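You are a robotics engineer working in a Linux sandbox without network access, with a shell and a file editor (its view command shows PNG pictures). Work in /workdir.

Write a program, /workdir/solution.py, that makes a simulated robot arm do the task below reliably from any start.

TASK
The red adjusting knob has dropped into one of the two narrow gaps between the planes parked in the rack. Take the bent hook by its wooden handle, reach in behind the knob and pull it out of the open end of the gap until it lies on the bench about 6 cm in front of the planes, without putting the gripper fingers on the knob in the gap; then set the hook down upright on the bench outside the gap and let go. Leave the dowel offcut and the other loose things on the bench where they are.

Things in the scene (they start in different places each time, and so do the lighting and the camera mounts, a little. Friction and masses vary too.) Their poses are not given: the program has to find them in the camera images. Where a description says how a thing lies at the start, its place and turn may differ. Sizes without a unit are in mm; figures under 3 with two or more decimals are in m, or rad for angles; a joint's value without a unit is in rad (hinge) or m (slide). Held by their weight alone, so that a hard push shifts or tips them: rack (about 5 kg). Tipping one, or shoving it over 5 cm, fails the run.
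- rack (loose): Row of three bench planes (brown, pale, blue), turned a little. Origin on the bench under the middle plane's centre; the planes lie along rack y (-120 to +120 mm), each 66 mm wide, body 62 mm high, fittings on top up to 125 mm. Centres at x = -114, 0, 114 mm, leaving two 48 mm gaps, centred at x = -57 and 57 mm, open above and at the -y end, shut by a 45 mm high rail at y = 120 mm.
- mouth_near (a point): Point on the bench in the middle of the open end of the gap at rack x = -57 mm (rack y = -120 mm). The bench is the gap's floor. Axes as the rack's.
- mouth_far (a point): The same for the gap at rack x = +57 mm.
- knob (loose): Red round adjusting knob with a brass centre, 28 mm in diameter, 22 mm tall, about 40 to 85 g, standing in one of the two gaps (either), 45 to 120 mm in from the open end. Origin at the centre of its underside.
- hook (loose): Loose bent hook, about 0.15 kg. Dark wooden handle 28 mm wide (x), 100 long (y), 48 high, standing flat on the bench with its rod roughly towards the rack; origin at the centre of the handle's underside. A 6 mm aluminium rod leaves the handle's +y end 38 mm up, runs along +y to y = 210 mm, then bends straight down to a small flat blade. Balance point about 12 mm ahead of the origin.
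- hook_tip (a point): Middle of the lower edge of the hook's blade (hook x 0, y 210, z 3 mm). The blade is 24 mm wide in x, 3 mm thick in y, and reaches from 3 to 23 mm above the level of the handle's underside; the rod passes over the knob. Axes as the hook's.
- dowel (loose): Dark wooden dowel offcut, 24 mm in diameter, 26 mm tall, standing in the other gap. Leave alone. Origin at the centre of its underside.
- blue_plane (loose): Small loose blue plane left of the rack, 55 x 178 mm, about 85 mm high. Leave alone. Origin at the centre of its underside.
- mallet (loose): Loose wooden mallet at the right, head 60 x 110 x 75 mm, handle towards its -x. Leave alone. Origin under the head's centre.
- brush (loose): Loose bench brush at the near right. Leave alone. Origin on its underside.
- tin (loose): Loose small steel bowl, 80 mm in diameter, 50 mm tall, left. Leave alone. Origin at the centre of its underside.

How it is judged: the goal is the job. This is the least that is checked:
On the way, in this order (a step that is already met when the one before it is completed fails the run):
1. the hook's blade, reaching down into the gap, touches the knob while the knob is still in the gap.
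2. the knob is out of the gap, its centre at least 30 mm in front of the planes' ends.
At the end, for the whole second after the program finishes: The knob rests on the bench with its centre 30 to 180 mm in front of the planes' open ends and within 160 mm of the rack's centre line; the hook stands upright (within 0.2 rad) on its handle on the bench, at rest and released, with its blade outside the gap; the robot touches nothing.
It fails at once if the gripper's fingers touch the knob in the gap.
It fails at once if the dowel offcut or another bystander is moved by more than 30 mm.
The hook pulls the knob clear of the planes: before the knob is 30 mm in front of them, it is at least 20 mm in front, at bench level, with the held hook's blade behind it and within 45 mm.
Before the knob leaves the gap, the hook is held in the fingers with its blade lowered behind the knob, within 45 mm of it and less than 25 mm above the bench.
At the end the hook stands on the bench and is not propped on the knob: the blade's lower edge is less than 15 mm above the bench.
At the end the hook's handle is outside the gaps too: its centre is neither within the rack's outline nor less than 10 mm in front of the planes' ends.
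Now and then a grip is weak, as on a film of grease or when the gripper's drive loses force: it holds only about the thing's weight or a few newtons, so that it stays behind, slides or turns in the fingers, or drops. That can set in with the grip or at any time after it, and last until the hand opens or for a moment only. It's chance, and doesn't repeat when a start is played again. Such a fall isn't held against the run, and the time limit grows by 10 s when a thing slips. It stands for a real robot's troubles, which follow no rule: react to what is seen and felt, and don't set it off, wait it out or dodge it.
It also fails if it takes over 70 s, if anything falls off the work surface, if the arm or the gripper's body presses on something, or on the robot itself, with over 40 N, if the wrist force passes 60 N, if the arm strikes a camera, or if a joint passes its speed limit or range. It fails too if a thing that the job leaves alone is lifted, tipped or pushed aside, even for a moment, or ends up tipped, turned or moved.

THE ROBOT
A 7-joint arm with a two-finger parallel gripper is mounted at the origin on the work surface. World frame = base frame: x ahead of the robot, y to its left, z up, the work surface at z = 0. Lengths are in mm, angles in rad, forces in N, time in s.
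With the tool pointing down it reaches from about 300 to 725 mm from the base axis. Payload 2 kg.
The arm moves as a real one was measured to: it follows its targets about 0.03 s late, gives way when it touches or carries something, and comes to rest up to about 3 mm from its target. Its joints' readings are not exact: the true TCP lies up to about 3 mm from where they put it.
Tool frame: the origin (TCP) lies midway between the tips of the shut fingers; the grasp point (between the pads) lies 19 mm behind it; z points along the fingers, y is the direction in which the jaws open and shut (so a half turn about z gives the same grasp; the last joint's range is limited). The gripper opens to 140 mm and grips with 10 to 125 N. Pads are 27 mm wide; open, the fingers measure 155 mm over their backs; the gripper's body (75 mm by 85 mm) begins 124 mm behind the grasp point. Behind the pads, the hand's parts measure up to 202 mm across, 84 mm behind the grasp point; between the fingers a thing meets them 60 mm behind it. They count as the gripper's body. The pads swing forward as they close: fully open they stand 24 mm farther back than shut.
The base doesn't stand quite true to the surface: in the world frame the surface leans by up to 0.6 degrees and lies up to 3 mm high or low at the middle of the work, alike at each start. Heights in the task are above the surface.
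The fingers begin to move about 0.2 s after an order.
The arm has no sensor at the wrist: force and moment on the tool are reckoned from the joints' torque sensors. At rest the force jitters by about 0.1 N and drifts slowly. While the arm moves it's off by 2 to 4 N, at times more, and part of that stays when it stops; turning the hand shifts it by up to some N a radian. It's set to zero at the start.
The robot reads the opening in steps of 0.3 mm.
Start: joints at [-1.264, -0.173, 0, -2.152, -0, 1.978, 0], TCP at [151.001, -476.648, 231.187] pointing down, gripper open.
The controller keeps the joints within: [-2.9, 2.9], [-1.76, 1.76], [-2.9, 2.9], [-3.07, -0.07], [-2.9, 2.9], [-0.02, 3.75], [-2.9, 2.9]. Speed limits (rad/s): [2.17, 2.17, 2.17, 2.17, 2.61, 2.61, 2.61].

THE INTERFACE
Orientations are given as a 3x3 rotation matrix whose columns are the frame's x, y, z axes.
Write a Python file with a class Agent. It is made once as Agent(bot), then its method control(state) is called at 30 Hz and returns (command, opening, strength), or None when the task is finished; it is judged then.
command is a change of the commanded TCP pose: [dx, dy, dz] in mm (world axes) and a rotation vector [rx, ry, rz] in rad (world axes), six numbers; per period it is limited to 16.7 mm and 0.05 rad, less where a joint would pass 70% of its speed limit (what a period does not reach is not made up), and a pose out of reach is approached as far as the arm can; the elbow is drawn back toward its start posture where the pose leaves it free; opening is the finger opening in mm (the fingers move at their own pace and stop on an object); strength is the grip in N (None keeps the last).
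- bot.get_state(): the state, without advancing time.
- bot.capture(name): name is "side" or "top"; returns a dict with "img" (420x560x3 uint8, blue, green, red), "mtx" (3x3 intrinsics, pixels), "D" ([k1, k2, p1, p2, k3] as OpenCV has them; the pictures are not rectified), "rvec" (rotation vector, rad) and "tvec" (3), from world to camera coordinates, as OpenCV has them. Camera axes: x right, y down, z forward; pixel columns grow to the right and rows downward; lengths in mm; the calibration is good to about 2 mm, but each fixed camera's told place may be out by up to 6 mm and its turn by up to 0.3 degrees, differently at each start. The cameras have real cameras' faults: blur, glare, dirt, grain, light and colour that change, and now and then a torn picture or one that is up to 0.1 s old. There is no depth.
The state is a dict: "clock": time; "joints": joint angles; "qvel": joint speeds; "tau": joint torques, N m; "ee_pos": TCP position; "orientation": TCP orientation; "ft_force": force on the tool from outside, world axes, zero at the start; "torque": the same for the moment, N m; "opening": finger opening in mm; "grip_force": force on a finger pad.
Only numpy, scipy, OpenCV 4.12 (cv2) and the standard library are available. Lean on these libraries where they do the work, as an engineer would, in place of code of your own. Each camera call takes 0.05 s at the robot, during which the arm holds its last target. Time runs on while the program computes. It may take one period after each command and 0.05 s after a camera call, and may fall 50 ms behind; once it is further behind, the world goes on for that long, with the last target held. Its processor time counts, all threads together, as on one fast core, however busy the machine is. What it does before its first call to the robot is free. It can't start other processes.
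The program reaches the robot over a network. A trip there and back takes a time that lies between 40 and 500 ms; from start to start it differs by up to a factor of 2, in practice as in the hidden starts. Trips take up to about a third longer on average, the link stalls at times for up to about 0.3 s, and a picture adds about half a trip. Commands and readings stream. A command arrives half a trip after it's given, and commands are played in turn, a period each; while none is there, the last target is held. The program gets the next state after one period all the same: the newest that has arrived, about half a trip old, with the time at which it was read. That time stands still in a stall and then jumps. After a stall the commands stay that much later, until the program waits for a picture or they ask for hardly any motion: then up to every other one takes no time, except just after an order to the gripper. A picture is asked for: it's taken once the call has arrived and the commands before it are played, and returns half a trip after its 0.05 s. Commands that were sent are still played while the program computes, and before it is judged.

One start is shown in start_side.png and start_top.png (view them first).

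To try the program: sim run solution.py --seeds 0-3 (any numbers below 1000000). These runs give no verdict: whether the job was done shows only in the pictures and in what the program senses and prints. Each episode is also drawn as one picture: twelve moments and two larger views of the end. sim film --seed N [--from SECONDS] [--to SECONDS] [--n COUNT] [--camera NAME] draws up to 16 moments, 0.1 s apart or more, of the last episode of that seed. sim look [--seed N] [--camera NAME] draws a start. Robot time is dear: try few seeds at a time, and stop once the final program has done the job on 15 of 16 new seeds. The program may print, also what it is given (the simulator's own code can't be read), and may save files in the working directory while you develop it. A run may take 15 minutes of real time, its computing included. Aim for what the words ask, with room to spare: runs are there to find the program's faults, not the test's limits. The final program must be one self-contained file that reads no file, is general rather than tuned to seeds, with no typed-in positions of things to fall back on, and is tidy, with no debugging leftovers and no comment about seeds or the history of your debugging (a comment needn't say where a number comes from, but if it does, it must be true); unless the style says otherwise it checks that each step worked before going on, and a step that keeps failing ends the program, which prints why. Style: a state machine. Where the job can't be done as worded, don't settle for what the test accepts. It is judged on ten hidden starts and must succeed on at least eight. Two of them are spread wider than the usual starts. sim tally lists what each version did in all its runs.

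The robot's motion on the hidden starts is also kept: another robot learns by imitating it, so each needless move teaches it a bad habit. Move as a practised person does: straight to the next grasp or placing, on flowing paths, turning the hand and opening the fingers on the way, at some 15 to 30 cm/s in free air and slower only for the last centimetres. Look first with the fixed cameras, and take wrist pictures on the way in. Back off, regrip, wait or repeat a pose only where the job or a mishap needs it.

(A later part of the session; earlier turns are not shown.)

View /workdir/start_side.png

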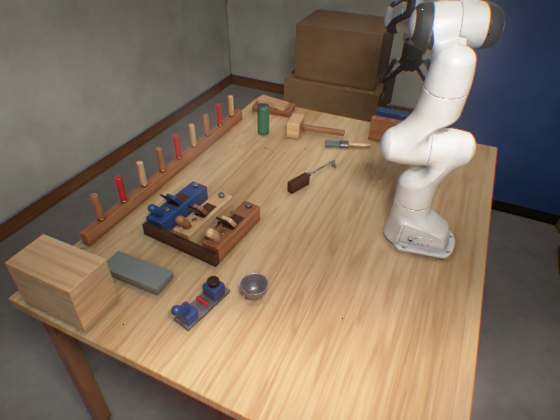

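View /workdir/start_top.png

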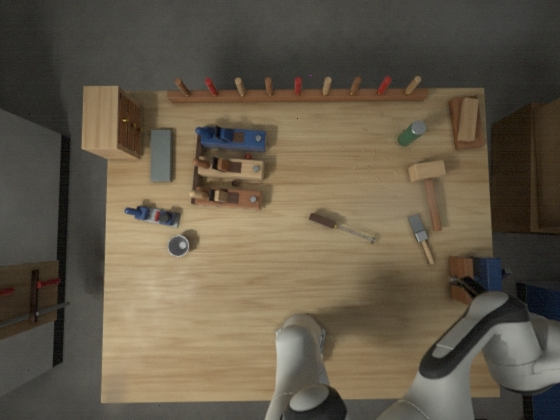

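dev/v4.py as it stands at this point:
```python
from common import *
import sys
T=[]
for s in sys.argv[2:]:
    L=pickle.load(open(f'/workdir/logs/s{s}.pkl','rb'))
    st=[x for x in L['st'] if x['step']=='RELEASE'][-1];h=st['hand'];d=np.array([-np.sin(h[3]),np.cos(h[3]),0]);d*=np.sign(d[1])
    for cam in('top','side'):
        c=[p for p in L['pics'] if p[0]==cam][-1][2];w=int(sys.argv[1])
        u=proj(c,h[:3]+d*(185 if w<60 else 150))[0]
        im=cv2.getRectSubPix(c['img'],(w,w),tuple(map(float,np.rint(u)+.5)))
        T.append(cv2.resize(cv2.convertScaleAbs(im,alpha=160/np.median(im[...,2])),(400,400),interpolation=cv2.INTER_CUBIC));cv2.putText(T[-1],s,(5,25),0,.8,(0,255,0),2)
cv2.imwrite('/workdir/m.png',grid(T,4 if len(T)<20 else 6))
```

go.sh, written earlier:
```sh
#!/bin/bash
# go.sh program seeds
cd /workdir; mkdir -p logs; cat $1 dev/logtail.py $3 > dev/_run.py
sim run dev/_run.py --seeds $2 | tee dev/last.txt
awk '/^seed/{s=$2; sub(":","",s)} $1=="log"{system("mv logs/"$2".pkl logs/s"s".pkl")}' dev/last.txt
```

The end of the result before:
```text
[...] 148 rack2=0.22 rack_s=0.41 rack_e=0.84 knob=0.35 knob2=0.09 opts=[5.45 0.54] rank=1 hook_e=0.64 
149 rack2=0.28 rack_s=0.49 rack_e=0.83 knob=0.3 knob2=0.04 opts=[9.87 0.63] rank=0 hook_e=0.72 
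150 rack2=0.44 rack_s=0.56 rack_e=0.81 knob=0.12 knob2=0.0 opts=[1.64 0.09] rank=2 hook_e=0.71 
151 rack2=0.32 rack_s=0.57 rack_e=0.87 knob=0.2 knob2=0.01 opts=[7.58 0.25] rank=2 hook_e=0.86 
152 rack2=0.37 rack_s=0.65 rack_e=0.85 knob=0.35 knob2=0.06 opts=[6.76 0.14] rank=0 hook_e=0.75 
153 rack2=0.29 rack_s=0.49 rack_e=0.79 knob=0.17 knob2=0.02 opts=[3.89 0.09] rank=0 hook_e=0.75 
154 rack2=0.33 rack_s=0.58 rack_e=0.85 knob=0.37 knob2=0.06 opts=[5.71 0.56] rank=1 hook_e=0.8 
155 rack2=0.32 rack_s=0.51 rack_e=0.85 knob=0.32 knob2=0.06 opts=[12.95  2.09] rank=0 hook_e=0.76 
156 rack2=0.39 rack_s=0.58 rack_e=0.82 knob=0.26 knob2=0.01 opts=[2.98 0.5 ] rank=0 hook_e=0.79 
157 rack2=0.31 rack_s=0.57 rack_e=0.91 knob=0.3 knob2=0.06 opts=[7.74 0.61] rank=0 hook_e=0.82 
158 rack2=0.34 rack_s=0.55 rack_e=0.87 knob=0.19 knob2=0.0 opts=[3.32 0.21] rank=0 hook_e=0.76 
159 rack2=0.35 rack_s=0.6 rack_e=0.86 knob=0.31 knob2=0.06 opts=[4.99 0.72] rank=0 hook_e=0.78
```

```bash
cd /workdir; dev/go.sh dev/main.py 103,106,114,116,123,138,148,150 | grep -vE "drawn|log |printed"; python3 dev/v4.py 90 103 106 114 116 123 138 148 150
```

View /workdir/m.png

```text
seed 103: ran (18.39 s, 0.53 s of it while the program computed)
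  peaks (forces smoothed over 0.04 s; joint_speed as a share of its limit): {'wrist_N': 4.83, 'joint_speed': 0.49}
    look [515.776 125.986] 0.115 [547.998 -73.862] 2.436 [-47. -69.] rack_score=0.45 rack_expl=0.79 opts=[5.5  0.68] hook_expl=0.62 knob=0.34 knob2=0.16
    knob [-48. -69.] 0.92 0.12
    sight AIM [ 2.5 17.   5.   3. ] [62. 62.]
    knob [ -42. -182.] 0.35 0.1
    knob [ -42. -182.] 0.35 0.11
    sight FINISH [0. 2. 4. 6.] [37. 26.]
    Done: the knob lies 62 mm in front of the planes, the hook is set down.
seed 106: ran (16.76 s, 0.37 s of it while the program computed)
  peaks (forces smoothed over 0.04 s; joint_speed as a share of its limit): {'wrist_N': 5.79, 'joint_speed': 0.47}
    look [654.88  111.706] -0.008 [419.505 -36.024] 2.914 [-45. -69.] rack_score=0.52 rack_expl=0.8 opts=[5.68 0.9 ] hook_expl=0.77 knob=0.38 knob2=0.07
    knob [-45. -68.] 0.98 0.05
    sight AIM [-1. -8.  3.  3.] [30. 52.]
    knob [ -52. -182.] 0.64 0.07
    knob [ -52. -182.] 0.59 0.06
    sight FINISH [ 7.5  1.  -3.  -8. ] [17. 41.]
    Done: the knob lies 62 mm in front of the planes, the hook is set down.
seed 114: ran (16.37 s, 0.42 s of it while the program computed)
  peaks (forces smoothed over 0.04 s; joint_speed as a share of its limit): {'wrist_N': 6.02, 'joint_speed': 0.51}
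    look [538.252  64.873] 0.07 [ 418.241 -229.875] -2.114 [-57. -27.] rack_score=0.54 rack_expl=0.87 opts=[10.73  0.87] hook_expl=0.77 knob=0.34 knob2=0.14
    knob [-57. -27.] 0.94 0.1
    sight AIM [-2.5 -6.   5.   5. ] [61. 77.]
    knob [ -44. -182.] 0.66 0.15
    knob [ -44. -182.] 0.67 0.18
    sight FINISH [-1.  1.  3.  8.] [30. 31.]
    Done: the knob lies 62 mm in front of the planes, the hook is set down.
seed 116: ran (14.99 s, 0.38 s of it while the program computed)
  peaks (forces smoothed over 0.04 s; joint_speed as a share of its limit): {'wrist_N': 5.93, 'joint_speed': 0.62}
    look [500.778 206.995] 0.137 [ 641.848 -258.645] 0.704 [ 54. -38.] rack_score=0.5 rack_expl=0.79 opts=[1.44 0.03] hook_expl=0.68 knob=0.13 knob2=0.0
    knob [ 56. -37.] 1.5 0.06
    sight AIM [-4. -5.  2.  5.] [32. 77.]
    knob [  62. -178.] 0.9 0.04
    knob [  62. -178.] 0.99 0.08
    sight FINISH [ -7.5 -33.   12.    2. ] [12. 50.]
    Done: the knob lies 58 mm in front of the planes, the hook is set down.
seed 123: ran (22.47 s, 0.53 s of it while the program computed)
  peaks (forces smoothed over 0.04 s; joint_speed as a share of its limit): {'wrist_N': 5.58, 'joint_speed': 0.55}
    look [546.57  174.847] -0.083 [ 470.643 -129.395] -1.024 [ 60. -11.] rack_score=0.56 rack_expl=0.77 opts=[1.8  0.04] hook_expl=0.67 knob=0.38 knob2=0.04
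    knob [ 59. -12.] 1.11 0.06
    sight AIM [3.5 0.  4.  4. ] [18. 77.]
    knob [ 57. -89.] 0.89 0.09
    sight RELEASE [-0.5 -2.   4.   3. ] [19. 43.]
    11.9 s, RELEASE: the knob has not come all the way
    knob [ 58. -89.] 0.91 0.07
    sight AIM [-1.  0.  7.  6.] [25. 73.]
    knob [  64. -182.] 0.36 0.07
    knob [  60. -182.] 0.35 0.08
    sight FINISH [-1.5  4.   6.   5. ] [11. 40.]
    Done: the knob lies 62 mm in front of the planes, the hook is set down.
seed 138: ran (15.65 s, 0.39 s of it while the program computed)
  peaks (forces smoothed over 0.04 s; joint_speed as a share of its limit): {'wrist_N': 5.67, 'joint_speed': 0.69}
    look [623.385 173.901] 0.14 [ 454.283 -346.774] -0.201 [ 57. -29.] rack_score=0.57 rack_expl=0.88 opts=[2.04 0.06] hook_expl=0.75 knob=0.29 knob2=0.04
    knob [ 57. -28.] 0.93 0.1
    sight AIM [0. 1. 5. 7.] [24. 45.]
    knob [  46. -182.] 1.24 0.05
    knob [  46. -182.] 1.15 0.07
    sight FINISH [ 0. -3.  7.  5.] [34. 44.]
    Done: the knob lies 62 mm in front of the planes, the hook is set down.
seed 148: ran (17.39 s, 0.43 s of it while the program computed)
  peaks (forces smoothed over 0.04 s; joint_speed as a share of its limit): {'wrist_N': 6.97, 'joint_speed': 0.51}
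    look [624.616 156.494] 0.057 [429.248 -63.16 ] -3.074 [ 63. -33.] rack_score=0.41 rack_expl=0.83 opts=[5.03 0.61] hook_expl=0.65 knob=0.35 knob2=0.09
    knob [ 64. -31.] 1.07 0.13
    sight AIM [ 0. -7.  3.  0.] [22. 23.]
    knob [  50. -180.] 0.71 0.14
    knob [  52. -180.] 0.71 0.16
    sight FINISH [0. 4. 2. 5.] [ 8. 13.]
    Done: the knob lies 60 mm in front of the planes, the hook is set down.
seed 150: ran (17.57 s, 0.73 s of it while the program computed)
  peaks (forces smoothed over 0.04 s; joint_speed as a share of its limit): {'wrist_N': 6.81, 'joint_speed': 0.5}
    look [485.279 325.872] -0.047 [518.597 -66.224] -2.484 [-54. -20.] rack_score=0.55 rack_expl=0.82 opts=[1.7  0.07] hook_expl=0.7 knob=0.12 knob2=0.0
    knob [-54. -20.] 0.99 0.03
    sight AIM [-3.5 -3.   6.   6. ] [35. 52.]
    knob [ -52. -178.] 0.56 0.03
    knob [ -52. -178.] 0.55 0.03
    sight FINISH [  1. -41.   7. -10.] [25. 33.]
    Done: the knob lies 58 mm in front of the planes, the hook is set down.
8 run
```

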